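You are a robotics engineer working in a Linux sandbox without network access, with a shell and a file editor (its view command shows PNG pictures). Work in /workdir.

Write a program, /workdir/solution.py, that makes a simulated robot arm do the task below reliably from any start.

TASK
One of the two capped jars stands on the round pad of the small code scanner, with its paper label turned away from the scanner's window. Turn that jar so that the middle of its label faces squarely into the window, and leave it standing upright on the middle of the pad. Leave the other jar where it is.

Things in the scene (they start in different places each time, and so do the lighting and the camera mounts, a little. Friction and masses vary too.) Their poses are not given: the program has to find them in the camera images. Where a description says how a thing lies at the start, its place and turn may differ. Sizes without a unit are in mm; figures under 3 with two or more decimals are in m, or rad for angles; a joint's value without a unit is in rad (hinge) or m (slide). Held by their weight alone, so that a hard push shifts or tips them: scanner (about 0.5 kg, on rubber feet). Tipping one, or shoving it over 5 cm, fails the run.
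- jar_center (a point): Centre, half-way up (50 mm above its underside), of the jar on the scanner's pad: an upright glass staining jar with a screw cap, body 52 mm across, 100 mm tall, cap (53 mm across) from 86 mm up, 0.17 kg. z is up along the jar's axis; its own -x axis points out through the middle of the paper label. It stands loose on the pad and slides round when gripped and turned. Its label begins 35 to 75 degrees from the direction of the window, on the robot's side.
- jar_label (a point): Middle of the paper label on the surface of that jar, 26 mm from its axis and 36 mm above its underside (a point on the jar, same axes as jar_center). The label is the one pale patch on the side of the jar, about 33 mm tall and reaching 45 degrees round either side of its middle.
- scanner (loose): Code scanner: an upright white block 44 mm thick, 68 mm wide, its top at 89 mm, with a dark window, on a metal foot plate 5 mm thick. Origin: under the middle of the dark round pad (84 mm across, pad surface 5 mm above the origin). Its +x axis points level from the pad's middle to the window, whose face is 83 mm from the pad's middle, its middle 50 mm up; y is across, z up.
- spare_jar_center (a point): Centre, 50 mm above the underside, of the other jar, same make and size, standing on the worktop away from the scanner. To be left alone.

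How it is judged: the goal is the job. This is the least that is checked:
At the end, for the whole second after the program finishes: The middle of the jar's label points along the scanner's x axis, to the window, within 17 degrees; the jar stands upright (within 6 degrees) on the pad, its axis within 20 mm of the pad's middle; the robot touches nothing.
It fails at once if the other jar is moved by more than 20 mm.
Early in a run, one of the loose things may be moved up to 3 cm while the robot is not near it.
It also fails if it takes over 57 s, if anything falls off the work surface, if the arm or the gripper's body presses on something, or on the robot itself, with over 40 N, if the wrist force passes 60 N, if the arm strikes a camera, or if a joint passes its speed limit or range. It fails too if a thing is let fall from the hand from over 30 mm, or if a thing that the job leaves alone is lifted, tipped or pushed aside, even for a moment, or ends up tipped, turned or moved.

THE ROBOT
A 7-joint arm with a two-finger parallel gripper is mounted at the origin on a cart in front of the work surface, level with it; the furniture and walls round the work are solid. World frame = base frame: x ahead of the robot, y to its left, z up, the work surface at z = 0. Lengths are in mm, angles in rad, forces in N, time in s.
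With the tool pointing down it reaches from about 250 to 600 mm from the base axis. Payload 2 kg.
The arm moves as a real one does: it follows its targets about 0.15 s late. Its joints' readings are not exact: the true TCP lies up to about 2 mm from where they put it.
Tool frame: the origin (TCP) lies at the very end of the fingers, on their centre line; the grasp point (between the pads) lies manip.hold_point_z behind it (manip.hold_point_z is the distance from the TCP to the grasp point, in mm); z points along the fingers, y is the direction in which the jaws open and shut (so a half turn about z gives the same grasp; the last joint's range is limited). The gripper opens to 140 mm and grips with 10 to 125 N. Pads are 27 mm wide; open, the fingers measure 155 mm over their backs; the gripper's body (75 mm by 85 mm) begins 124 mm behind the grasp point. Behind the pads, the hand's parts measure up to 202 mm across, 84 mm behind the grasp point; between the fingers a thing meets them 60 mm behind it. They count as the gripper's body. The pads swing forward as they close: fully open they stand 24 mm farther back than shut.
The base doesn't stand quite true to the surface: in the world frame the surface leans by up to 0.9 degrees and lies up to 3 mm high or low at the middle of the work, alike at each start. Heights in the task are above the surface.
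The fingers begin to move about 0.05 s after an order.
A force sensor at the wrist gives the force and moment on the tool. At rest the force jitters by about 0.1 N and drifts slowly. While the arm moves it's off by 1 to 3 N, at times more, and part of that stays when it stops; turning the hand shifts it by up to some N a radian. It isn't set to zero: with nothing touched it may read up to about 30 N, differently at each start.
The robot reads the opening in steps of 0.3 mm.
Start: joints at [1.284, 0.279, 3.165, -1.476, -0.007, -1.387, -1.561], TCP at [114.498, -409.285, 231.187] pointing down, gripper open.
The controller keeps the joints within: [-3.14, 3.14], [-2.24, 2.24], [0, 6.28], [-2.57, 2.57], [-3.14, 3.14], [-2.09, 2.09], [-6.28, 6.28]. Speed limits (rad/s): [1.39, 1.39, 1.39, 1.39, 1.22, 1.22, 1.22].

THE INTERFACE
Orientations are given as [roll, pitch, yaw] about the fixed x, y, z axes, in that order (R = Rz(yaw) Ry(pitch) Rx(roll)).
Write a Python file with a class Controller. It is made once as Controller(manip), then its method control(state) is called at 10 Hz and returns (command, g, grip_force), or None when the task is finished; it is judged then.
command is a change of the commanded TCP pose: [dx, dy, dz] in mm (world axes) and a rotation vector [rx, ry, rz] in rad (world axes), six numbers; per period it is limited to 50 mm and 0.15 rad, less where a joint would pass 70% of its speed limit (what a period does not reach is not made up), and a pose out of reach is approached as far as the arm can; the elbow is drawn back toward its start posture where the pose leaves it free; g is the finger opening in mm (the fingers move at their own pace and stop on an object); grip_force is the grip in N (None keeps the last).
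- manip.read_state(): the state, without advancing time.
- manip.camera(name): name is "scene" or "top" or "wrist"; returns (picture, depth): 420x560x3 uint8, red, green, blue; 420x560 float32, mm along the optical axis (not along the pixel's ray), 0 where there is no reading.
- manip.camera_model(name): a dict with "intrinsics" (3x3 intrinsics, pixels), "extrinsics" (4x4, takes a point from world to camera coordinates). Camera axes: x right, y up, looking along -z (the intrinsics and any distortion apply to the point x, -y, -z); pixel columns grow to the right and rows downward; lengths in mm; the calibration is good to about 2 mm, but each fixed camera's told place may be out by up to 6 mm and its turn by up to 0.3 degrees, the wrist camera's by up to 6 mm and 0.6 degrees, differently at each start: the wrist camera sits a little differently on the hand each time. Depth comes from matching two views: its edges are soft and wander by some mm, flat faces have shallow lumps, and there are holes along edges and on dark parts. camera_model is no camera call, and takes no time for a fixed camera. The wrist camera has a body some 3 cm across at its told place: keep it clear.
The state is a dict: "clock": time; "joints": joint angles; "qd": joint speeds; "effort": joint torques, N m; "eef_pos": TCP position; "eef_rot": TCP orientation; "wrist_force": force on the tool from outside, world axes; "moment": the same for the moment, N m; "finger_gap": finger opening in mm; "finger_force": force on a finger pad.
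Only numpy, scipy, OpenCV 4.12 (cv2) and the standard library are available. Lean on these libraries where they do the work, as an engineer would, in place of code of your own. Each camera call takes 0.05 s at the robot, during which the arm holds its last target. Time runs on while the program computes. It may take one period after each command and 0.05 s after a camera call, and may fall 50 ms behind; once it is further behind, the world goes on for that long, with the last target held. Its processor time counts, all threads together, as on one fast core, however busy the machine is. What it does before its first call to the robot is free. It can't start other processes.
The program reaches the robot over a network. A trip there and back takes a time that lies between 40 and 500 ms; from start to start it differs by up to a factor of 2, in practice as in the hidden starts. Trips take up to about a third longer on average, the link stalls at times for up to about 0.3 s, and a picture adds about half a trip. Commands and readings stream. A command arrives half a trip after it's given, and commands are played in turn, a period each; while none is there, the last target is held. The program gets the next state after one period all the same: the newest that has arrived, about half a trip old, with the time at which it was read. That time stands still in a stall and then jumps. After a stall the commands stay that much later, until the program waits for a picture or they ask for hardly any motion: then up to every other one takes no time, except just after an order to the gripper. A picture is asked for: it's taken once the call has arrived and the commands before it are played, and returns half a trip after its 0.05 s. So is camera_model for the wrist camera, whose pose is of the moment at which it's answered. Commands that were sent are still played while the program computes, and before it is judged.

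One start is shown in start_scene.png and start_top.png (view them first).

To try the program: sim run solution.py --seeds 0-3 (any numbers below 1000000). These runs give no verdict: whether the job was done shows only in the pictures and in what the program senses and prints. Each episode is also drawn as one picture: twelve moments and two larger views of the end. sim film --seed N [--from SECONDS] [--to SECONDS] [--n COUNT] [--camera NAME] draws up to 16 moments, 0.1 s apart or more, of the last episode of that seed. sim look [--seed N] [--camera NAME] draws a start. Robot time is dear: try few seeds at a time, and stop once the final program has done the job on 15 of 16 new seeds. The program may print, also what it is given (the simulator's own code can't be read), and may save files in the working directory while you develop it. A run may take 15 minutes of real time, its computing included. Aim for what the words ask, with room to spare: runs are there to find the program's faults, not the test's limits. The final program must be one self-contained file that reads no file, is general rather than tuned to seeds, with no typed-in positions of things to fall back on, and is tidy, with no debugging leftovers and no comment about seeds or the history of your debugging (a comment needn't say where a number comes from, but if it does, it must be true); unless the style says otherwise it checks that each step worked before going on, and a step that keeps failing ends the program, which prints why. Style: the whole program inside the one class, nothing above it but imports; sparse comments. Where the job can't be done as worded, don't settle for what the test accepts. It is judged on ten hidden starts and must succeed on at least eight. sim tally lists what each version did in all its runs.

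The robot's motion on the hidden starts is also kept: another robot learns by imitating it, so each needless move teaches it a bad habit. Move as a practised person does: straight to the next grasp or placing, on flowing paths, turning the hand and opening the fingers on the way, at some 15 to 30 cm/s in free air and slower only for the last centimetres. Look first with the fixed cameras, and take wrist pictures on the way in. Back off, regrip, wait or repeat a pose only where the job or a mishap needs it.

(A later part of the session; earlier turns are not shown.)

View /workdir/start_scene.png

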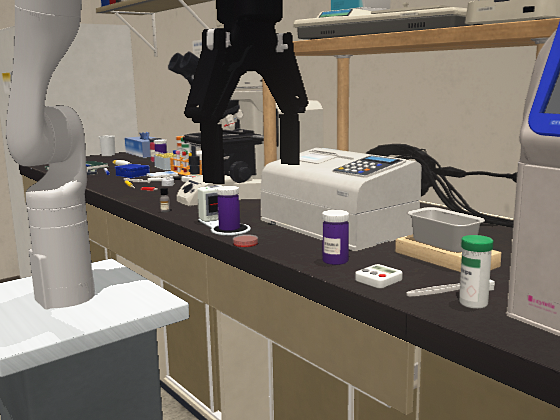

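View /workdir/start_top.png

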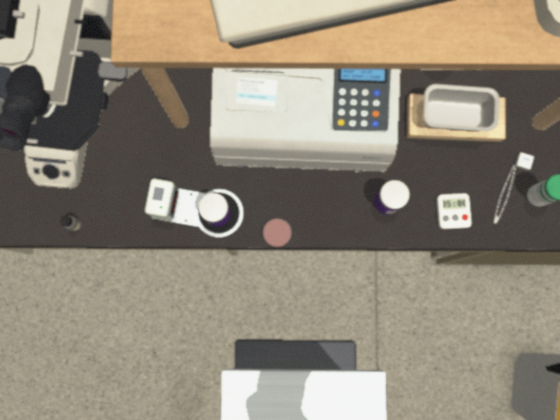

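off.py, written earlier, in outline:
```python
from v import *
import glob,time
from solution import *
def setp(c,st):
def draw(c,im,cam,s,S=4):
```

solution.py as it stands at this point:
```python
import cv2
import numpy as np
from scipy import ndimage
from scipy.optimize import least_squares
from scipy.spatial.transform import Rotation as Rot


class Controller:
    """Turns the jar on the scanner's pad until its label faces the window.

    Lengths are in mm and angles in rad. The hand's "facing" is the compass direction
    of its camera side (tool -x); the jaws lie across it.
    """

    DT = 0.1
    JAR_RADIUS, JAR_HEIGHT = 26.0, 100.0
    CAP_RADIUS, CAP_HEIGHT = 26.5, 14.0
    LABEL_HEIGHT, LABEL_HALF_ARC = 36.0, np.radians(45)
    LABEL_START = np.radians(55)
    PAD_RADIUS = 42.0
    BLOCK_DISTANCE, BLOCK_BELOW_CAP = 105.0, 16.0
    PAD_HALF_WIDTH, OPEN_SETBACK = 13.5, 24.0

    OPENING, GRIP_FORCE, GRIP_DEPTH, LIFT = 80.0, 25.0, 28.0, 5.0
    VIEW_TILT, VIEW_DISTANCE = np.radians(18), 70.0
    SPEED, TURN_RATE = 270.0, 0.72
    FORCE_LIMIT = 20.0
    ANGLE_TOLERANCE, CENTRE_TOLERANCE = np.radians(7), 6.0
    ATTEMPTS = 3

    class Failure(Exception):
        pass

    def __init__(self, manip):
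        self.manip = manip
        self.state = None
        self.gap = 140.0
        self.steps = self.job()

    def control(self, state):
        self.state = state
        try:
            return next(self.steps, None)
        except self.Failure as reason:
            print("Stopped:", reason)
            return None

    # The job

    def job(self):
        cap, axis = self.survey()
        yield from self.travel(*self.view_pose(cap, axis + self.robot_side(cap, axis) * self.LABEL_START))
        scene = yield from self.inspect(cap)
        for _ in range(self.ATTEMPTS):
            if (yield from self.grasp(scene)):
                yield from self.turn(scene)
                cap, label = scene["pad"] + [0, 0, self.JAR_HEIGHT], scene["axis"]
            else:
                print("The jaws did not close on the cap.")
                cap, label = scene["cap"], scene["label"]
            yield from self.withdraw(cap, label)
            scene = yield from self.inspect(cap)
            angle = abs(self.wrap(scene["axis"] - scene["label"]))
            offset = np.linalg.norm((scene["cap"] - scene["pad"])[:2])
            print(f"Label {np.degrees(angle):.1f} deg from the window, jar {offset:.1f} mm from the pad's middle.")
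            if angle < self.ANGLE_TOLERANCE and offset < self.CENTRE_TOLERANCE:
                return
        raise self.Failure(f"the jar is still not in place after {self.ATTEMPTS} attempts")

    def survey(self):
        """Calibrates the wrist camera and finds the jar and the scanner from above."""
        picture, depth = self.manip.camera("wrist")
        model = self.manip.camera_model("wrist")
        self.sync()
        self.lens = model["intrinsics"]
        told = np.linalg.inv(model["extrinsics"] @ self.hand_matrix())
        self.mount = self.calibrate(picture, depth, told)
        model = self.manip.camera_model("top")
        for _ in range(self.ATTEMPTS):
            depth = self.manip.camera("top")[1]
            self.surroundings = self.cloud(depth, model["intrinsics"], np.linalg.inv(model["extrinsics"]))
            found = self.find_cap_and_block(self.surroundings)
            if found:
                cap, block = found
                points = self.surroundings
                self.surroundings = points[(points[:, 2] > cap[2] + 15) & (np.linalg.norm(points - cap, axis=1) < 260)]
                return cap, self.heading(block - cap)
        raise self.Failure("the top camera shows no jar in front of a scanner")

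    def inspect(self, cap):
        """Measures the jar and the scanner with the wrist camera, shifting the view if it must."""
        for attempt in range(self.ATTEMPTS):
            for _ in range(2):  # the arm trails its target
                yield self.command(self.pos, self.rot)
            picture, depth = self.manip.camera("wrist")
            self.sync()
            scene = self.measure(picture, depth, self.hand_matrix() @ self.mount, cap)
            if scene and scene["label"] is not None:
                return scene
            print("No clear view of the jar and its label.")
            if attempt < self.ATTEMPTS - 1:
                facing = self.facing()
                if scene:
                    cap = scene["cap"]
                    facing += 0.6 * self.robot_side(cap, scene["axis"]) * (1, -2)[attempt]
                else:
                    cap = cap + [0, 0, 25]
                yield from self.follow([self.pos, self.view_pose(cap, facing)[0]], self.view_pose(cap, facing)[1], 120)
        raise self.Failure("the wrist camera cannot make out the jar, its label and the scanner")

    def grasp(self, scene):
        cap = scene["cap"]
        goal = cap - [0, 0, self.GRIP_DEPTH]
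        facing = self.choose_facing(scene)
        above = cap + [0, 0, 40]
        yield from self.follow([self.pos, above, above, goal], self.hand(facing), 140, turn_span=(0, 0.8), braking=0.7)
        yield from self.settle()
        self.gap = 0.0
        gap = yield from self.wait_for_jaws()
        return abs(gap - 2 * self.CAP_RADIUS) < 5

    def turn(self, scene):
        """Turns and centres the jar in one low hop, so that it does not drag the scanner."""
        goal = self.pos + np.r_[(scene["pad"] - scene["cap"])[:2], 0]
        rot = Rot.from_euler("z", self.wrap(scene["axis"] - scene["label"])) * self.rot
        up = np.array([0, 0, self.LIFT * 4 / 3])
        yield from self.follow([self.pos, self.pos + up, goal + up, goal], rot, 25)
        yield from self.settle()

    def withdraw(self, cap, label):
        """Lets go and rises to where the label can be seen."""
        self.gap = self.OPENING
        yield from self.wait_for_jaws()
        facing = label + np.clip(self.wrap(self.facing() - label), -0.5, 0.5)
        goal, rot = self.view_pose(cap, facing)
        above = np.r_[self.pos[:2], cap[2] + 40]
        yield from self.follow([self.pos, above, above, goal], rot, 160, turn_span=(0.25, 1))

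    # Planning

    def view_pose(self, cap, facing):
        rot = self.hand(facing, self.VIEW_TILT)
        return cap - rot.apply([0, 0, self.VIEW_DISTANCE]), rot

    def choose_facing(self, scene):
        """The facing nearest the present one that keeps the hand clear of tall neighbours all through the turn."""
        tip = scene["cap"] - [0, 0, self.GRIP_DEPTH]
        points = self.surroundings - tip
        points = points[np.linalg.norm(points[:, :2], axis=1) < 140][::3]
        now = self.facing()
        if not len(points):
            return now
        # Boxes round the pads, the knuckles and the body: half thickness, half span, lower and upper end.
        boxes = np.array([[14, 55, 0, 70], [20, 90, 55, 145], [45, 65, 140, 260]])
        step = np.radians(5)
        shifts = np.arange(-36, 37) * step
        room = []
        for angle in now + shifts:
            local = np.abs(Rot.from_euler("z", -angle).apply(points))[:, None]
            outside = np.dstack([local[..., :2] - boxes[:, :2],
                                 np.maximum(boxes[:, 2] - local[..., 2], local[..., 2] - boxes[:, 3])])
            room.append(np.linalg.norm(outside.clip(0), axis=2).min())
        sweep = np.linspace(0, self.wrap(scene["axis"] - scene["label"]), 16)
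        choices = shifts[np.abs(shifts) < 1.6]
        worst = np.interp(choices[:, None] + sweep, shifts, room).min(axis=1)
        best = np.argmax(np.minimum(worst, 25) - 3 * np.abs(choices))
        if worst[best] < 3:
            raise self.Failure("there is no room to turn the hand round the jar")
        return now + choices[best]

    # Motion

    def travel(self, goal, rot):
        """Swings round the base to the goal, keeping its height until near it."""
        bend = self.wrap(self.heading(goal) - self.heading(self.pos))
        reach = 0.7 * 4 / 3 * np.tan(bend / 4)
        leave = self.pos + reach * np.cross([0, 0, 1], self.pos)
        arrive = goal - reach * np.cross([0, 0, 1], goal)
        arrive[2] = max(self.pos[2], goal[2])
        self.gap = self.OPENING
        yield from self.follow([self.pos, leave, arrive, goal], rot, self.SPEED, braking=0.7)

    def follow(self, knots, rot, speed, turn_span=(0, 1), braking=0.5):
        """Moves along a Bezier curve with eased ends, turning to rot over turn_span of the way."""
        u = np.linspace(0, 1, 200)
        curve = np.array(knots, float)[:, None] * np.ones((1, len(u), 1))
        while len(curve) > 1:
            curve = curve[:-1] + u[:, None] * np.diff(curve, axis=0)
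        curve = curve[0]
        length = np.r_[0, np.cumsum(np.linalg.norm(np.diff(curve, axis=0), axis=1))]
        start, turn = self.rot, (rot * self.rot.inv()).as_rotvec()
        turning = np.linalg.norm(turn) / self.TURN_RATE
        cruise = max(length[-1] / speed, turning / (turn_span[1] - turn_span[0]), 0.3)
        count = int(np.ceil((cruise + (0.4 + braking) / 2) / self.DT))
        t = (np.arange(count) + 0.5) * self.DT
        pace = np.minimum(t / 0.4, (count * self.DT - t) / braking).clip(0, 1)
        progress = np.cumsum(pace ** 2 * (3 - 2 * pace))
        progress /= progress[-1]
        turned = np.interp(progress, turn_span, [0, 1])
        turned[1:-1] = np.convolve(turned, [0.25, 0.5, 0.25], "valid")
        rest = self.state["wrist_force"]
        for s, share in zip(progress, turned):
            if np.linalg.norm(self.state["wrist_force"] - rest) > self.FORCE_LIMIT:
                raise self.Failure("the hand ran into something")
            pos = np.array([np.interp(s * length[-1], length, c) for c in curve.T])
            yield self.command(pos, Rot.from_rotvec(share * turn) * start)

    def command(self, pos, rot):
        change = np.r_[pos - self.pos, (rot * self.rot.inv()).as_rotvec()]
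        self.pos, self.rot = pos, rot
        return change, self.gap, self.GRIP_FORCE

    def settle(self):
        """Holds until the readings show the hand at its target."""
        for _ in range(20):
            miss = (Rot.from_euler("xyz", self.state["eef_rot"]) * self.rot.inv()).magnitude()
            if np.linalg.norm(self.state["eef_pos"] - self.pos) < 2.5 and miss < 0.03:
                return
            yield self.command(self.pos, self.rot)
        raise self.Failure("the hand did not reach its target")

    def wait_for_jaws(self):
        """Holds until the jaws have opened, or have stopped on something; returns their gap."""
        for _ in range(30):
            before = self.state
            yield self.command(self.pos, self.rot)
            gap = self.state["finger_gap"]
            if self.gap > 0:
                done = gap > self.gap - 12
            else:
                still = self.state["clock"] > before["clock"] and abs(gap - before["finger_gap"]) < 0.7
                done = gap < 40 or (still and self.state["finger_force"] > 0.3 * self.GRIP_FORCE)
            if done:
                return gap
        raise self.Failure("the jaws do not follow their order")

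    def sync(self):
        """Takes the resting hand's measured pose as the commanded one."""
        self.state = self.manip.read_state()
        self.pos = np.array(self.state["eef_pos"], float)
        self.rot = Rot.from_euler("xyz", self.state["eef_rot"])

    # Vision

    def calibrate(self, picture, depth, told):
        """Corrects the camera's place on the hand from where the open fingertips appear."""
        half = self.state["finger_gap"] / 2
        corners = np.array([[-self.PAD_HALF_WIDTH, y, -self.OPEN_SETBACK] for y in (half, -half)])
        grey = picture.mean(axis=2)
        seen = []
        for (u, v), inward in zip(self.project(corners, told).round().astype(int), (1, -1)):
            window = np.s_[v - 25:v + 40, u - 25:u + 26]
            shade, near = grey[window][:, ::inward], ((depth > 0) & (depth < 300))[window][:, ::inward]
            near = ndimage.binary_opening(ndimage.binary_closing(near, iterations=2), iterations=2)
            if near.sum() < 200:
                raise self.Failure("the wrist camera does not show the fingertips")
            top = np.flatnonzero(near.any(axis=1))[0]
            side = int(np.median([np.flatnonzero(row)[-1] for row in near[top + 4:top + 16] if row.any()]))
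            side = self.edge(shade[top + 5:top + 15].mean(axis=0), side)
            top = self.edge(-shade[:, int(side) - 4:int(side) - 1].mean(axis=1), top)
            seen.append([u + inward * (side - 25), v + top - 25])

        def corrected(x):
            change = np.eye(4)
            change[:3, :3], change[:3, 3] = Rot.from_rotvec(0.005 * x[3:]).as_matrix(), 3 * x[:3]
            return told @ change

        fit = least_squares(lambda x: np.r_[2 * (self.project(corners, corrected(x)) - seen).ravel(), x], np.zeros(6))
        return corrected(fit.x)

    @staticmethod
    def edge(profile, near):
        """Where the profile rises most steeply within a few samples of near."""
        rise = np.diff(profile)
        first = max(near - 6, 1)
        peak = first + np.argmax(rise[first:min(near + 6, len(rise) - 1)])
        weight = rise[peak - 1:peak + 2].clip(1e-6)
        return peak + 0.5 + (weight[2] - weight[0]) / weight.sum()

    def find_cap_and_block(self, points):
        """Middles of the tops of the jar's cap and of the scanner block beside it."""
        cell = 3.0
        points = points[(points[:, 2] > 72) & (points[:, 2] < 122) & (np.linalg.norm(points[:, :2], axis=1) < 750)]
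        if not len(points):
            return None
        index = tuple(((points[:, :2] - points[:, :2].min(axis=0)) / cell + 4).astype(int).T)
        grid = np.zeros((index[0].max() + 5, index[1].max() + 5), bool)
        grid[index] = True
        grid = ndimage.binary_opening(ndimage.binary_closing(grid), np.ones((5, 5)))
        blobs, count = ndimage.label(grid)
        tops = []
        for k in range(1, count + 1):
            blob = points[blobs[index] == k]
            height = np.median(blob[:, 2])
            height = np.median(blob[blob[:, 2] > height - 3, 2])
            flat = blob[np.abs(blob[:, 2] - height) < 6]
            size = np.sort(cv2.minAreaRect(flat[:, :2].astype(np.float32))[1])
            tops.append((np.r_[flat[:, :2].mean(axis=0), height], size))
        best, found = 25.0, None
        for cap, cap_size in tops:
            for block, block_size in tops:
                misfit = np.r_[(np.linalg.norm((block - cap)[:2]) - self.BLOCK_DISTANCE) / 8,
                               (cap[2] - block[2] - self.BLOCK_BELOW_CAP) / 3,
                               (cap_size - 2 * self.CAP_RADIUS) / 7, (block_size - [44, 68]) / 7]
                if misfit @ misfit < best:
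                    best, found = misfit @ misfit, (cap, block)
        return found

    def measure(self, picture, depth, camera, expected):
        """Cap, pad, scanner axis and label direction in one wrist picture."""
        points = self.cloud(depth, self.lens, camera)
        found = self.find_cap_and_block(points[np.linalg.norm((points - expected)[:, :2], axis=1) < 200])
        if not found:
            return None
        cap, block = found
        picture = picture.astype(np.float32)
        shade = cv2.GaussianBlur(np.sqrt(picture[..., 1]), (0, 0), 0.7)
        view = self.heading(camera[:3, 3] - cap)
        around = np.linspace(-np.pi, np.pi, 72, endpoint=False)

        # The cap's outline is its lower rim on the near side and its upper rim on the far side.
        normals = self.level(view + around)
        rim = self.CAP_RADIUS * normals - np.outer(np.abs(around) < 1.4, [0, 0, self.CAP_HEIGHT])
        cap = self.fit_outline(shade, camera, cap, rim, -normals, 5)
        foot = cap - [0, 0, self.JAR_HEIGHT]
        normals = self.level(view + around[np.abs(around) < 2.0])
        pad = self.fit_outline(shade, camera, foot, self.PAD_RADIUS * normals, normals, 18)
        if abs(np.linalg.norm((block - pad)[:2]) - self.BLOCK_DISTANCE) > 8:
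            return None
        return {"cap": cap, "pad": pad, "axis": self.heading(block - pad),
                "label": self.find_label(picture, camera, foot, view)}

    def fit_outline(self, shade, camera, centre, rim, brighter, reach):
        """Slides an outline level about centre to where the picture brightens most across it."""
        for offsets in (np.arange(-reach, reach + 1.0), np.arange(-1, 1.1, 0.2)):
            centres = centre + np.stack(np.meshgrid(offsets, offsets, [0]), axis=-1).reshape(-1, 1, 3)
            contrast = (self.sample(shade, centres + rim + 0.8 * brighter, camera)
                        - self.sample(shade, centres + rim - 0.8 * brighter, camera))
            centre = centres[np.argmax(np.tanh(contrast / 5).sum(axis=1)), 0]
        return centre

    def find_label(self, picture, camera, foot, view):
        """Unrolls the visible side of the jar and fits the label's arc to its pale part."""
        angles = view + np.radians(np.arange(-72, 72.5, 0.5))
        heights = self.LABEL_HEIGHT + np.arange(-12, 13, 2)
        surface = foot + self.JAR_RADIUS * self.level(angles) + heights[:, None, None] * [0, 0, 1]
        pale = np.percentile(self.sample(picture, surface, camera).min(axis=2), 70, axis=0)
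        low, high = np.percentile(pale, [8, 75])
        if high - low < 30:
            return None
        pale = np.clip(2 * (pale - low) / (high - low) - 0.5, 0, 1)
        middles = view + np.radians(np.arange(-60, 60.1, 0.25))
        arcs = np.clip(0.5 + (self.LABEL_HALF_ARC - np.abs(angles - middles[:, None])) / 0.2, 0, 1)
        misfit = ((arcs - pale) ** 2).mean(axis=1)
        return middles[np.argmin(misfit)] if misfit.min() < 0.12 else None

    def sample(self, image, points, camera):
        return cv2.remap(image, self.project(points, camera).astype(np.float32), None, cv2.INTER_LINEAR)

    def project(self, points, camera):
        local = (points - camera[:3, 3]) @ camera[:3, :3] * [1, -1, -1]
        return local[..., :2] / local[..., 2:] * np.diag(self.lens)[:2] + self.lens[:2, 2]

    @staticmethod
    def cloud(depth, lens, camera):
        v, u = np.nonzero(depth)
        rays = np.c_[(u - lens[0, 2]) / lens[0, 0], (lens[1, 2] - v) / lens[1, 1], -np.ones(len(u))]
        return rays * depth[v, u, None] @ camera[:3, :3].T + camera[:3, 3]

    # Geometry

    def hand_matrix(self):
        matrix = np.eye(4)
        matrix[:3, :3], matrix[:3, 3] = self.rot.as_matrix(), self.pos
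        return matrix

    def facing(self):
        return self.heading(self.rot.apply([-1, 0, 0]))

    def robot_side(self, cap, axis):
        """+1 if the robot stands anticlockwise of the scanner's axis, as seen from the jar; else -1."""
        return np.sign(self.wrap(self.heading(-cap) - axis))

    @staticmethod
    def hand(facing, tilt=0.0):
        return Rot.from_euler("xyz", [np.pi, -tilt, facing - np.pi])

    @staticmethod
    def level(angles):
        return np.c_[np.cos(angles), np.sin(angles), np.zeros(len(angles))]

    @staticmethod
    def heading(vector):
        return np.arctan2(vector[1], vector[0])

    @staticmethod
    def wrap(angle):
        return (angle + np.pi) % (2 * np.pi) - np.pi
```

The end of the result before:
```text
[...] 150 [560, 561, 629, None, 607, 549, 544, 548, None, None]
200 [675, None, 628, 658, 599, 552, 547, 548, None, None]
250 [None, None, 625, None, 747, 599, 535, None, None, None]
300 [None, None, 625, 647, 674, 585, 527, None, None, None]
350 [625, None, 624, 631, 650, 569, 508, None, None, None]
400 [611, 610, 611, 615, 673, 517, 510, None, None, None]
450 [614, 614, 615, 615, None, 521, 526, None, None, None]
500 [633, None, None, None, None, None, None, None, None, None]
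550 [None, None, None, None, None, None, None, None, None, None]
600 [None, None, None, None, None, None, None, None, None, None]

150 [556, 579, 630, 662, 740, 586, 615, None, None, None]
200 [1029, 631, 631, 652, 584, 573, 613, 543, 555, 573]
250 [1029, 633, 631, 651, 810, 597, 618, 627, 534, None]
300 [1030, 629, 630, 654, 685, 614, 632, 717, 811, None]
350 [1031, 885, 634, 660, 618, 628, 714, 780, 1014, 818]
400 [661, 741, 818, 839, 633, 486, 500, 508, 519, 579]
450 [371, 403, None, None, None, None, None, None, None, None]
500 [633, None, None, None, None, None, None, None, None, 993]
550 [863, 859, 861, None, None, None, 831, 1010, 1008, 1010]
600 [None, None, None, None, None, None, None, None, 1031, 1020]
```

```bash
cd /workdir; python3 - <<'E'
s=open('solution.py').read()
def between(a,b,new):
    global s
    i=s.index(a);j=s.index(b,i);s=s[:i]+new+s[j:]
s=s.replace('from scipy.spatial.transform','from scipy.spatial import cKDTree\nfrom scipy.spatial.transform')
between('    OPENING, GRIP','    class Failure','''    OPENING, GRIP_FORCE, GRIP_DEPTH, LIFT = 80.0, 25.0, 28.0, 5.0
    VIEW_TILT, VIEW_DISTANCE = np.radians(16), 70.0
    TURN_RATE, FORCE_LIMIT, MARGIN = 0.78, 20.0, 22.0
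    ANGLE_TOLERANCE, CENTRE_TOLERANCE = np.radians(8), 7.0
    ATTEMPTS = 3

    # Balls (x, y, z, radius; tool frame) that stand for the fingers, the body, the wrist and its camera.
    HAND = np.array([[0, side * y, -z, r] for side in (1, -1)
                     for y, z, r in ((42, 12, 14), (45, 40, 15), (55, 75, 20), (55, 110, 22))]
                    + [[0, 0, -z, 48] for z in (170, 230, 300, 370)] + [[-53, 7, -236, 22]], float)

''')
s=s.replace('''        self.state = None
        self.gap''','''        self.state = self.pos = self.rot = self.rest_force = None
        self.lens = self.mount = self.obstacles = None
        self.gap''')
between('    def job(self)','    def survey','''    def job(self):
        scene = self.survey()
        view = self.choose_view(scene["cap"], scene["label"], 0.25, self.choose_grasp(scene, scene["label"])[0])
        yield from self.travel(*view)
        scene = yield from self.inspect(scene["cap"])
        for _ in range(self.ATTEMPTS):
            if (yield from self.grasp(scene)):
                yield from self.turn(scene)
                cap, label = scene["pad"] + [0, 0, self.JAR_HEIGHT], scene["axis"]
            else:
                print("The jaws did not close squarely on the cap.")
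                cap, label = scene["cap"], scene["label"]
            yield from self.withdraw(cap, label)
            scene = yield from self.inspect(cap)
            angle = abs(self.wrap(scene["axis"] - scene["label"]))
            offset = np.linalg.norm((scene["cap"] - scene["pad"])[:2])
            print(f"Label {np.degrees(angle):.1f} deg from the window, jar {offset:.1f} mm from the pad's middle.")
            if angle < self.ANGLE_TOLERANCE and offset < self.CENTRE_TOLERANCE:
                return
        raise self.Failure(f"the jar is still not in place after {self.ATTEMPTS} attempts")

''')
between('    def survey','    def travel','''    def survey(self):
        """Calibrates the wrist camera, then finds the jar, the scanner and their neighbours from above."""
        picture, depth = self.manip.camera("wrist")
        model = self.manip.camera_model("wrist")
        self.sync()
        self.lens = model["intrinsics"]
        self.mount = self.calibrate(picture, depth, np.linalg.inv(model["extrinsics"] @ self.hand_matrix()))
        model = self.manip.camera_model("top")
        for _ in range(self.ATTEMPTS):
            points = self.cloud(self.manip.camera("top")[1], model["intrinsics"], np.linalg.inv(model["extrinsics"]))
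            found = self.find_cap_and_block(points)
            if found:
                break
        else:
            raise self.Failure("the top camera shows no jar in front of a scanner")
        cap, block = found
        points = points[points[:, 2] > 60]
        from_cap, from_block = (np.linalg.norm((points - top)[:, :2], axis=1) for top in found)
        self.obstacles = cKDTree(points[(from_cap > 42) & (from_block > 55) & (from_cap < 300)])
        axis = self.heading(block - cap)
        return {"cap": cap, "axis": axis, "label": axis + self.robot_side(cap, axis) * self.LABEL_START}

    def inspect(self, cap):
        """Measures the jar and the scanner with the wrist camera, shifting the view if it must."""
        for attempt in range(self.ATTEMPTS):
            if attempt:
                print("No clear view of the jar and its label; shifting the camera.")
                facing = self.facing() + self.robot_side(cap, self.facing()) * (0.5 if attempt == 1 else -0.9)
                goal, rot = self.choose_view(cap + [0, 0, 20], facing, 0.2, facing)
                yield from self.follow([self.pos, goal], rot, 150)
            yield from self.hold(2)  # the arm trails its target
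            picture, depth = self.manip.camera("wrist")
            self.sync()
            scene = self.measure(picture, depth, self.hand_matrix() @ self.mount, cap)
            if scene:
                return scene
        raise self.Failure("the wrist camera cannot make out the jar, its label and the scanner")

    def grasp(self, scene):
        facing, room = self.choose_grasp(scene, self.facing())
        if room < 0:
            raise self.Failure("there is no room to turn the hand round the jar")
        above, goal = scene["cap"] + [0, 0, 40], scene["cap"] - [0, 0, self.GRIP_DEPTH]
        yield from self.follow([self.pos, above, above, goal], self.hand(facing), 150, turn_span=(0, 0.85), braking=0.7)
        yield from self.hold(1)
        yield from self.move_jaws(0.0)
        self.sync()
        return abs(self.state["finger_gap"] - 2 * self.CAP_RADIUS) < 5 and np.linalg.norm(self.pos - goal) < 6

    def turn(self, scene):
        """Turns and centres the jar in one low hop, so that it does not drag the scanner."""
        goal = np.r_[scene["pad"][:2], self.pos[2]]
        rot = Rot.from_euler("z", self.wrap(scene["axis"] - scene["label"])) * self.rot
        up = np.array([0, 0, self.LIFT * 4 / 3])
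        yield from self.follow([self.pos, self.pos + up, goal + up, goal], rot, 30)
        yield from self.hold(1)

    def withdraw(self, cap, label):
        """Lets go and rises to where the label can be seen."""
        yield from self.move_jaws(self.OPENING)
        goal, rot = self.choose_view(cap, label, 0.6, self.facing())
        above = np.r_[self.pos[:2], cap[2] + 40]
        yield from self.follow([self.pos, above, above, goal], rot, 160, turn_span=(0.15, 1))

    # Planning

    def choose_view(self, cap, label, spread, preferred):
        """A pose that points the hand at the cap from the label's side, clear of the neighbours."""
        facings = label + np.clip(self.wrap(preferred - label) + np.linspace(-2, 2, 25) * spread, -spread, spread)
        rots = [self.hand(facing, self.VIEW_TILT) for facing in facings]
        poses = [(cap - rot.apply([0, 0, self.VIEW_DISTANCE]), rot) for rot in rots]
        room = np.array([self.room(*pose) for pose in poses])
        best = np.argmax(np.minimum(room, 2 * self.MARGIN) - 10 * np.abs(self.wrap(facings - preferred)))
        if room[best] < 0:
            raise self.Failure("there is no room to look at the label")
        return poses[best]

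    def choose_grasp(self, scene, preferred):
        """The facing nearest the preferred one that leaves room all through the turn, and that room."""
        tip = scene["cap"] - [0, 0, self.GRIP_DEPTH]
        shifts = np.radians(np.arange(-180, 181, 5))
        room = [self.room(tip, self.hand(preferred + shift)) for shift in shifts]
        sweep = np.linspace(0, self.wrap(scene["axis"] - scene["label"]), 16)
        choices = shifts[np.abs(shifts) < 1.6]
        worst = np.interp(choices[:, None] + sweep, shifts, room).min(axis=1)
        best = np.argmax(np.minimum(worst, self.MARGIN) - 4 * np.abs(choices))
        return preferred + choices[best], worst[best]

    def room(self, pos, rot):
        distances = self.obstacles.query(pos + rot.apply(self.HAND[:, :3]), distance_upper_bound=100)[0]
        return (np.minimum(distances, 100) - self.HAND[:, 3]).min()

    # Motion

''')
s=s.replace('self.SPEED','270')
s=s.replace('turning = np.linalg.norm(turn) / self.TURN_RATE','turning = (abs(turn[2]) + 1.4 * np.linalg.norm(turn[:2])) / self.TURN_RATE  # tilting also winds the wrist')
between('        rest = self.state["wrist','    def sync','''        for s, share in zip(progress, turned):
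            pos = np.array([np.interp(s * length[-1], length, c) for c in curve.T])
            yield self.command(pos, Rot.from_rotvec(share * turn) * start)

    def command(self, pos, rot):
        if np.linalg.norm(self.state["wrist_force"] - self.rest_force) > self.FORCE_LIMIT:
            raise self.Failure("the hand ran into something")
        change = np.r_[pos - self.pos, (rot * self.rot.inv()).as_rotvec()]
        self.pos, self.rot = pos, rot
        return change, self.gap, self.GRIP_FORCE

    def hold(self, periods):
        for _ in range(periods):
            yield self.command(self.pos, self.rot)

    def move_jaws(self, gap):
        """Holds still until the jaws have opened, have shut or have a grip."""
        self.gap = gap
        for _ in range(30):
            yield from self.hold(1)
            if abs(self.state["finger_gap"] - gap) < 15:
                return
            if gap == 0 and self.state["finger_force"] > 0.7 * self.GRIP_FORCE:
                return
        raise self.Failure("the jaws do not follow their order")

''')
s=s.replace('''self.state["eef_rot"])

    # Vision''','''self.state["eef_rot"])
        self.rest_force = np.array(self.state["wrist_force"], float)

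    # Vision''')
s=s.replace('self.BLOCK_DISTANCE) / 8','self.BLOCK_DISTANCE) / 12').replace('-normals, 5)','-normals, 9)').replace('normals, 18)','normals, 36)')
s=s.replace('(np.arange(-reach, reach + 1.0), np.arange(-1, 1.1, 0.2))','(np.arange(-reach, reach + 1, 1.5), np.arange(-1.5, 1.6, 0.25))')
between('        if abs(np.linalg.norm((block - pad)','    def fit_outline','''        label = self.find_label(picture, camera, foot, view)
        if label is None or abs(np.linalg.norm((block - pad)[:2]) - self.BLOCK_DISTANCE) > 8:
            return None
        return {"cap": cap, "pad": pad, "axis": self.heading(block - pad), "label": label}

''')
open('solution.py','w').write(s)
t=open('tail.txt').read()
t=t.replace("(r[0][0],r[0][1]); print('top',r[0],round(np.degrees(r[1]),1))","tuple(r['cap'][:2]); print('top',r['cap'],round(np.degrees(r['axis']),1))")
t=t[:t.index('    def choose_facing')]+'''    def choose_grasp(s,sc,p):
        f=super().choose_grasp(sc,p); print('grasp facing',np.degrees([p,f[0]]),'room',round(f[1])); return f
    def choose_view(s,*a):
        r=super().choose_view(*a); print('view',round(np.degrees(s.heading(r[1].apply([-1,0,0])))),'room',round(s.room(*r))); return r
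'''
open('tail.txt','w').write(t)
E
cat solution.py tail.txt > dbg.py; sim run dbg.py --seeds 0,4,5,6
```

```text
seed 0: ran (12.26 s, 0.06 s of it while the program computed)
  peaks (forces smoothed over 0.04 s; joint_speed as a share of its limit): {'wrist_N': 2.52, 'joint_speed': 0.7}
  printed:
    top [460.2 119.1 103.4] 74.0
    grasp facing [129. 129.] room 31
    view 129 room 52
    sync miss [ 0.   0.1 -0. ]
    t 4.7 cap [457.9 117.8 103. ] pad [459.9 113.8   3. ] [ 76.9 141. ]
    grasp facing [129. 129.] room 33
    sync miss [0.2 0.  0.2]
    view 65 room 52
    sync miss [-0.4 -0.6 -4.7]
    t 10.8 cap [458.9 113.5 102.9] pad [458.9 114.8   2.9] [74.2 78.1]
    Label 3.9 deg from the window, jar 1.2 mm from the pad's middle.
    saved 460_119
seed 4: ran (13.41 s)
  peaks (forces smoothed over 0.04 s; joint_speed as a share of its limit): {'wrist_N': 3.01, 'joint_speed': 0.52}
  printed:
    top [479.2 196.1 102.6] 76.5
    grasp facing [131.5 151.5] room 25
    view 146 room 52
    sync miss [-0.1  0.1 -0. ]
    t 5.9 cap [487.2 196.1 103.6] pad [486.5 194.9   3.6] [ 79.4 115.7]
    grasp facing [145.8 145.8] room 31
    sync miss [-0.  -0.1 -0.1]
    view 110 room 52
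    sync miss [0.  0.1 0.1]
    t 11.9 cap [486.6 193.6 103.4] pad [486.1 193.9   3.4] [78.5 79.7]
    Label 1.2 deg from the window, jar 0.6 mm from the pad's middle.
    saved 479_196
seed 5: ran (13.25 s, 0.17 s of it while the program computed)
  peaks (forces smoothed over 0.04 s; joint_speed as a share of its limit): {'wrist_N': 2.89, 'joint_speed': 0.52}
  printed:
    top [496.9 205.6 102.5] 83.1
    grasp facing [138.1 148.1] room 23
    view 148 room 52
    sync miss [-0.   0.1 -0. ]
    t 5.8 cap [502.8 207.4 104.1] pad [503.  210.7   4.1] [ 85.7 116.9]
    grasp facing [148.1 148.1] room 42
    sync miss [ 0.1 -0.2  0.2]
    view 117 room 52
    sync miss [-0.1  0.2 -0.2]
    t 11.7 cap [503.2 209.8 104. ] pad [502.7 209.5   4. ] [84.9 85.6]
    Label 0.7 deg from the window, jar 0.6 mm from the pad's middle.
    saved 496_205
seed 6: ran (13.04 s, 0.12 s of it while the program computed)
  peaks (forces smoothed over 0.04 s; joint_speed as a share of its limit): {'wrist_N': 2.59, 'joint_speed': 0.59}
  printed:
    top [458.1 179.8 102.9] 85.1
    grasp facing [140.1 140.1] room 31
    view 140 room 52
    sync miss [-0.   0.1 -0. ]
    t 5.4 cap [462.2 184.  103.3] pad [462.7 179.5   3.3] [ 88.3 135.3]
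    grasp facing [140.1 140.1] room 31
    sync miss [0.3 0.  0.2]
    view 93 room 52
    sync miss [-0.3 -0.  -0.2]
    t 11.5 cap [462.  178.7 103.2] pad [462.  178.9   3.2] [86.3 89.5]
    Label 3.2 deg from the window, jar 0.2 mm from the pad's middle.
    saved 458_179
seed 0 drawn, picture: /workdir/pics/film_16_0.png
seed 4 drawn, picture: /workdir/pics/film_16_4.png
seed 5 drawn, picture: /workdir/pics/film_16_5.png
seed 6 drawn, picture: /workdir/pics/film_16_6.png
4 run
```

```bash
cd /workdir; cat > ax.py <<'E'
from off import *
U=[]
for f in sorted(glob.glob('data/r*.pkl')):
    d=pickle.load(open(f,'rb'));c=Controller(None);c.lens=d['lens']
    for pic,dep,cam,e,r in d['looks']:
        r=c.measure(pic,dep,cam,e)
        if not r: print(f,'none');continue
        P=c.cloud(dep,c.lens,cam);b=r['pad']+105*c.level([r['axis']])[0]
        q=P[(np.linalg.norm((P-b)[:,:2],axis=1)<55)&(P[:,2]>70)];h=np.median(q[q[:,2]>np.median(q[:,2])-3,2])
        out=[]
        for band in (2,3,6):
            fl=q[abs(q[:,2]-h)<band];rc=cv2.minAreaRect(fl[:,:2].astype(np.float32))
            out+=[c.heading(fl.mean(0)-r['pad']),c.heading(np.array(rc[0])-r['pad'][:2])]
        sh=cv2.GaussianBlur(np.sqrt(pic[...,1].astype(np.float32)),(0,0),.7);best=(-9,)
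        for a in r['axis']+np.radians(np.arange(-6,6,.25)):
          x,y=c.level([a,a+np.pi/2])
          for w in np.arange(30,38,.25):
            L=r['pad']-[0,0,1]+np.arange(44,78,2)[:,None,None]*x;sd=np.array([1,-1])[:,None]*y
            v=np.tanh((c.sample(sh,L+sd*(w-.8),cam)-c.sample(sh,L+sd*(w+.8),cam))/5).mean()
            if v>best[0]:best=(v,a,w)
        foot=r['cap']-[0,0,100];view=c.heading(cam[:3,3]-foot)
        an=r['label']+np.radians(np.arange(-80,80,.5))
        im=c.sample(pic,foot+26*c.level(an)+np.arange(70,5,-.5)[:,None,None]*[0,0,1],cam).copy()
        im[:,[70,250]]=255;U.append(im[...,::-1])
        print(f,'plate %.1f w %.1f'%(np.degrees(best[1]),best[2]),'err',np.degrees(np.array([r['axis']]+out)-best[1]).round(1),'label-plate %.1f  label-view %.0f'%(np.degrees(r['label']-best[1]),np.degrees(r['label']-view)))
while len(U)%4:U.append(U[0]*0)
cv2.imwrite('a.png',np.vstack([np.hstack(U[i:i+4]) for i in range(0,len(U),4)]))
E
python3 ax.py
```

View /workdir/a.png

```text
data/r450_239.pkl plate 105.0 w 34.0 err [ 1.8 19.8 19.8 19.8 19.9 19.9 20.5] label-plate 50.3  label-view -6
data/r450_239.pkl plate 104.8 w 34.2 err [0.  6.  5.4 5.9 6.2 6.2 5.7] label-plate 2.8  label-view -7
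data/r458_179.pkl plate 86.8 w 34.2 err [ 1.5 14.6 15.6 14.4 12.1 14.2 14. ] label-plate 48.4  label-view -12
data/r458_179.pkl plate 86.6 w 34.0 err [-0.2  3.   8.   3.7  8.2  5.1  7.6] label-plate 3.0  label-view -8
data/r460_119.pkl plate 75.9 w 34.5 err [ 1.  10.8 12.2 10.6 15.2 10.9 14.6] label-plate 65.1  label-view 9
data/r460_119.pkl plate 75.2 w 34.2 err [-1.  16.   0.1 16.4  0.1 15.3 -0.4] label-plate 2.9  label-view 9
data/r479_196.pkl plate 77.9 w 34.2 err [ 1.5 24.2 17.8 23.6 17.6 22.3 11.7] label-plate 37.8  label-view -36
data/r479_196.pkl plate 77.8 w 34.2 err [ 0.8 21.9 20.7 22.3 20.8 22.6 20.7] label-plate 1.9  label-view -34
data/r496_205.pkl plate 83.9 w 34.0 err [ 1.8 16.4 10.  15.8  9.8 13.9  0.7] label-plate 33.0  label-view -38
data/r496_205.pkl plate 83.9 w 34.0 err [ 1.  22.8 21.3 22.9 21.1 22.2 20.2] label-plate 1.7  label-view -36
```

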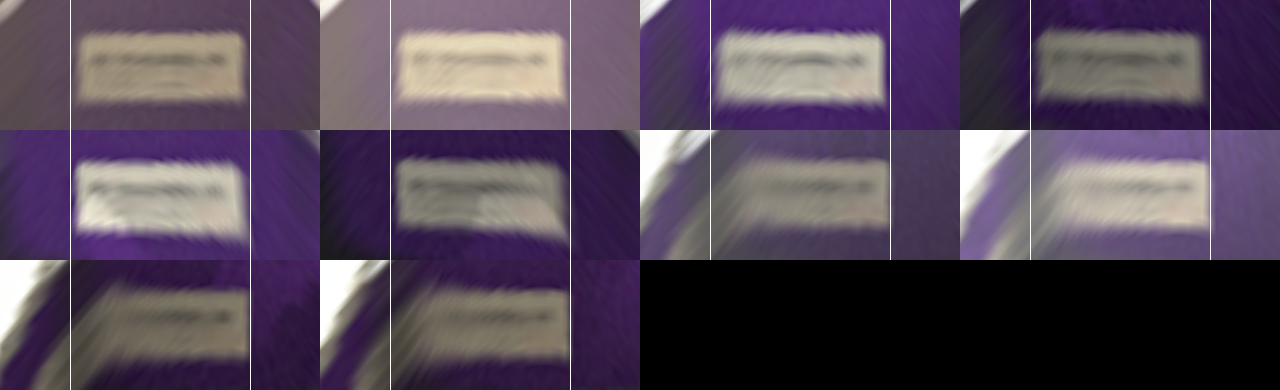

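```bash
cd /workdir; python3 - <<'E'
s=open('solution.py').read()
s=s.replace('''        pale = np.percentile(self.sample(picture, surface, camera).min(axis=2), 70, axis=0)
        low, high = np.percentile(pale, [8, 75])
        if high - low < 30:''','''        red, green, blue = self.sample(picture, surface, camera).T
        pale = np.median(2 * green / (red + blue + 1), axis=1)  # about 1 on paper, less on the violet jar, in any light
        low, high = np.percentile(pale, [8, 75])
        if high - low < 0.06:''').replace('np.radians(45)','np.radians(43)')
open('solution.py','w').write(s)
s=open('ax.py').read()
s=s.replace("(P[:,2]>70)]","(P[:,2]>70)&(P[:,2]<100)]")
s=s.replace("        im[:,[70","        g=np.median((2.*im[...,1]/(1.+im[...,0]+im[...,2]))[44:92],axis=0);lo,hi=g[30:290].min(),g[160];k=np.flatnonzero(g[55:265]>(lo+hi)/2)+55;print('   ',round(lo,2),round(hi,2),k[0]/2-80,k[-1]/2-80)\n        im[:,[70")
open('ax.py','w').write(s)
E
python3 ax.py
```

```text
    0.7 1.03 -42.5 42.5
data/r450_239.pkl plate 105.0 w 34.0 err [ 1.8  1.3  0.1  1.4  0.1  1.8 -0.3] label-plate 50.0  label-view -6
    0.81 1.03 -41.5 41.5
data/r450_239.pkl plate 104.8 w 34.2 err [ 0.  -0.1 -0.3 -0.  -0.3 -0.  -0.4] label-plate 2.8  label-view -7
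    0.36 1.03 -42.5 42.5
data/r458_179.pkl plate 86.8 w 34.2 err [ 1.5  0.9  0.2  1.1  0.2  1.5 -0.2] label-plate 48.2  label-view -12
    0.34 1.03 -42.0 42.0
data/r458_179.pkl plate 86.6 w 34.0 err [-0.2 -0.1 -0.6 -0.2 -0.7 -0.2 -0.8] label-plate 2.7  label-view -8
    0.41 1.02 -43.0 43.0
data/r460_119.pkl plate 75.9 w 34.5 err [ 1.   0.5 -0.5  0.6 -0.6  1.  -1. ] label-plate 65.3  label-view 9
    0.39 1.03 -43.0 43.0
data/r460_119.pkl plate 75.2 w 34.2 err [-1.  -0.7 -0.7 -0.9 -0.7 -1.  -0.8] label-plate 3.4  label-view 10
    0.7 1.02 -52.5 43.0
data/r479_196.pkl plate 77.9 w 34.2 err [ 1.5  1.   0.1  1.2 -0.1  1.6 -0.1] label-plate 39.8  label-view -34
    0.69 1.02 -52.5 43.5
data/r479_196.pkl plate 77.8 w 34.2 err [ 0.8  0.2 -0.2  0.5 -0.1  0.8 -0.2] label-plate 3.4  label-view -32
    0.38 1.02 -50.0 43.0
data/r496_205.pkl plate 83.9 w 34.0 err [ 1.8  1.2  0.6  1.4  0.5  1.8 -0. ] label-plate 35.0  label-view -36
    0.39 1.02 -52.5 43.0
data/r496_205.pkl plate 83.9 w 34.0 err [ 1.   0.6 -0.1  0.8  0.   1.  -0.1] label-plate 4.2  label-view -33
```

```bash
cd /workdir; python3 - <<'E'
s=open('solution.py').read()
s=s.replace('''            flat = blob[np.abs(blob[:, 2] - height) < 6]
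            size = np.sort(cv2.minAreaRect(flat[:, :2].astype(np.float32))[1])
            tops.append((np.r_[flat[:, :2].mean(axis=0), height], size))''','''            flat = blob[blob[:, 2] > height - 5]
            middle, size, _ = cv2.minAreaRect(flat[:, :2].astype(np.float32))
            tops.append((np.r_[middle, height], np.sort(size)))''').replace('np.arange(-72, 72.5, 0.5)','np.arange(-68, 68.5, 0.5)').replace('1.4 * np.linalg','2 * np.linalg')
open('solution.py','w').write(s)
E
python3 ax.py | grep plate | cut -c1-50; python3 off.py | grep -v qd | cut -c1-150
cat solution.py tail.txt > dbg.py; sim run dbg.py --seeds 7-12 | grep -v drawn
```

```text
data/r450_239.pkl plate 105.2 w 34.0 err [-0.2  1.
data/r450_239.pkl plate 104.6 w 34.2 err [-0.2  0.
data/r458_179.pkl plate 87.1 w 34.2 err [-0.2  0.7
data/r458_179.pkl plate 86.5 w 34.0 err [-0.8 -0.1
data/r460_119.pkl plate 76.0 w 34.5 err [-0.8  0.5
data/r460_119.pkl plate 75.0 w 34.2 err [-0.5 -0.6
data/r479_196.pkl plate 77.8 w 34.2 err [0.  1.2 0
data/r479_196.pkl plate 77.7 w 34.2 err [-0.2  0.2
data/r496_205.pkl plate 84.0 w 34.0 err [ 0.   1.1
data/r496_205.pkl plate 83.8 w 34.0 err [ 0.   0.8
data/g0.pkl cal [-0.857  2.34   2.069] (array([463.097, 149.914, 104.273]), array([457.175, 258.282,  88.599])) 0.04869675636291504
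data/g1.pkl cal [-3.724  3.609  1.132] (array([460.045, 119.404, 102.899]), array([489.516, 217.667,  86.36 ])) 0.03163886070251465
data/g2.pkl cal [-4.643  3.538 -1.247] (array([449.292, 130.307, 108.632]), array([472.331, 231.938,  91.844])) 0.03251171112060547
data/g3.pkl cal [-3.314 -1.242  0.363] (array([451.178, 239.274, 102.14 ]), array([424.288, 342.093,  84.483])) 0.029308795928955078
data/g4.pkl cal [ 3.766  3.744 -1.617] (array([498.497, 204.693, 103.363]), array([509.733, 315.643,  86.348])) 0.031533002853393555
data/g5.pkl cal [ 0.369  2.424 -4.496] (array([481.797, 197.052, 102.343]), array([502.742, 296.332,  87.442])) 0.031768798828125
data/p449_129.pkl cal [-4.645  3.533 -1.261] (array([449.152, 128.721, 108.827]), array([473.693, 231.951,  92.806])) 0.04074811935424805
    [448.501 134.511 103.01 ] [450.501 133.011   3.01 ] [ 78.18  113.834] table -0.7683615989402597 0.05982542037963867
    [447.53  131.331 103.649] [449.28  129.831   3.649] [ 77.943 113.941] table -0.16810630774006086 0.05641984939575195
data/p450_239.pkl cal [-3.308 -1.228  0.417] (array([451.099, 240.252, 102.328]), array([422.867, 342.393,  85.294])) 0.033863067626953125
    [458.642 236.846 102.582] [457.642 238.096   2.582] [105.375 154.302] table -1.685278266031105 0.0552217960357666
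    [457.537 232.558 103.211] [456.537 234.308   3.211] [104.996 152.913] table -0.9808436893547992 0.05365395545959473
data/p459_119.pkl cal [-3.764  3.567  0.956] (array([460.162, 118.714, 103.407]), array([488.087, 217.596,  87.366])) 0.030486106872558594
    [458.868 121.323 101.852] [460.868 116.823   1.852] [ 75.231 141.491] table -2.2117005334009434 0.060053348541259766
    [457.679 118.101 102.584] [459.679 114.101   2.584] [ 75.22  140.417] table -1.5215710120920107 0.058624982833862305
data/p462_147.pkl cal [-0.847  2.408  2.094] (array([462.634, 147.677, 103.783]), array([457.652, 258.213,  89.692])) 0.029135465621948242
    [467.628 157.229 103.132] [466.878 159.979   3.132] [ 93.477 133.166] table -0.9521277756758764 0.05778932571411133
    [466.526 154.15  103.701] [465.776 156.9     3.701] [ 93.318 133.103] table -0.2792756833023873 0.05385899543762207
seed 7: ran (15.46 s)
  peaks (forces smoothed over 0.04 s; joint_speed as a share of its limit): {'wrist_N': 2.2, 'joint_speed': 0.55}
  printed:
    top [459.4 266.3 102.6] 81.6
    grasp facing [136.6 136.6] room 52
    view 137 room 52
    sync miss [-0.  0. -0.]
    t 6.0 cap [459.2 264.8 102.3] pad [462.7 265.8   2.3] [ 82.5 150. ]
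    grasp facing [136.6 136.6] room 52
    sync miss [ 0.  -0.1  0.2]
    view 98 room 45
    sync miss [ 0.   0.1 -0.2]
    t 14.0 cap [463.5 266.  102.1] pad [461.7 264.7   2.1] [81.9 80.8]
    Label 1.1 deg from the window, jar 2.2 mm from the pad's middle.
    saved 459_266
seed 8: ran (14.62 s, 0.05 s of it while the program computed)
  peaks (forces smoothed over 0.04 s; joint_speed as a share of its limit): {'wrist_N': 2.36, 'joint_speed': 0.52}
  printed:
    top [459.4 250.4 105.3] 99.3
    grasp facing [154.3 154.3] room 52
    view 154 room 52
    sync miss [-0.  0. -0.]
    t 6.3 cap [463.2 254.5 103.1] pad [463.  251.5   3.1] [100.2 148.4]
    grasp facing [154.3 154.3] room 52
    sync miss [ 0.1 -0.2  0.2]
    view 106 room 52
    sync miss [-0.1  0.1 -0.1]
    t 13.1 cap [463.2 251.8 103. ] pad [463.2 250.    3. ] [ 99.5 101.3]
    Label 1.8 deg from the window, jar 1.8 mm from the pad's middle.
    saved 459_250
seed 9: ran (13.28 s)
  peaks (forces smoothed over 0.04 s; joint_speed as a share of its limit): {'wrist_N': 2.75, 'joint_speed': 0.54}
  printed:
    top [479.2 140.9 105. ] 96.4
    grasp facing [151.4 171.4] room 22
    view 166 room 52
    sync miss [-0.1  0.  -0.1]
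    t 5.1 cap [474.5 139.6 103.4] pad [478.  138.6   3.4] [ 99.4 169.9]
    grasp facing [165.8 165.8] room 23
    sync miss [0.1 0.  0.1]
    view 95 room 52
    sync miss [-0.   0.  -0.1]
    t 11.8 cap [478.1 138.2 103.2] pad [478.9 139.2   3.2] [ 98.8 101.9]
    Label 3.1 deg from the window, jar 1.2 mm from the pad's middle.
    saved 479_140
seed 10: ran (15.57 s, 0.11 s of it while the program computed)
  peaks (forces smoothed over 0.04 s; joint_speed as a share of its limit): {'wrist_N': 2.81, 'joint_speed': 0.56}
  printed:
    top [471.8 116.7 102.1] 81.7
    grasp facing [136.7 166.7] room 22
    view 151 room 52
    sync miss [0.  0.1 0. ]
    t 5.7 cap [473.4 113.6 102.5] pad [470.7 113.8   2.5] [ 80.  147.7]
    grasp facing [151.1 186.1] room 23
    sync miss [ 0.2 -0.1  0.2]
    view 114 room 52
    sync miss [-0.3  0.1 -0.2]
    t 14.0 cap [470.9 113.3 102.4] pad [470.1 113.3   2.4] [79.7 79.1]
    Label 0.6 deg from the window, jar 0.8 mm from the pad's middle.
    saved 471_116
seed 11: ran (12.34 s, 0.1 s of it while the program computed)
  peaks (forces smoothed over 0.04 s; joint_speed as a share of its limit): {'wrist_N': 2.7, 'joint_speed': 0.64}
  printed:
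    top [430.8 157.7 105.8] 73.7
    grasp facing [128.7 128.7] room 48
    view 129 room 52
    sync miss [-0.  0. -0.]
    t 4.9 cap [441.8 160.2 103.6] pad [446.1 162.    3.6] [ 76.2 114.4]
    grasp facing [128.7 128.7] room 37
    sync miss [ 0.  -0.1  0.2]
    view 91 room 52
    sync miss [-0.1  0.2 -0.2]
    t 10.8 cap [446.  162.3 103.5] pad [446.3 160.5   3.5] [75.7 76.9]
    Label 1.1 deg from the window, jar 1.8 mm from the pad's middle.
    saved 430_157
seed 12: ran (13.9 s, 0.07 s of it while the program computed)
  peaks (forces smoothed over 0.04 s; joint_speed as a share of its limit): {'wrist_N': 2.38, 'joint_speed': 0.54}
  printed:
    top [477.4 243.5 107.3] 81.7
    grasp facing [136.7 136.7] room 52
    view 137 room 52
    sync miss [-0.   0.1  0. ]
    t 6.0 cap [478.9 242.6 102.4] pad [476.4 243.6   2.4] [ 80.4 120.1]
    grasp facing [136.7 136.7] room 52
    sync miss [0.2 0.1 0.2]
    view 97 room 46
    sync miss [-0.3 -0.1 -0.3]
    t 12.4 cap [475.6 242.9 102.4] pad [475.4 243.2   2.4] [80.1 80. ]
    Label 0.1 deg from the window, jar 0.4 mm from the pad's middle.
    saved 477_243
6 run
```

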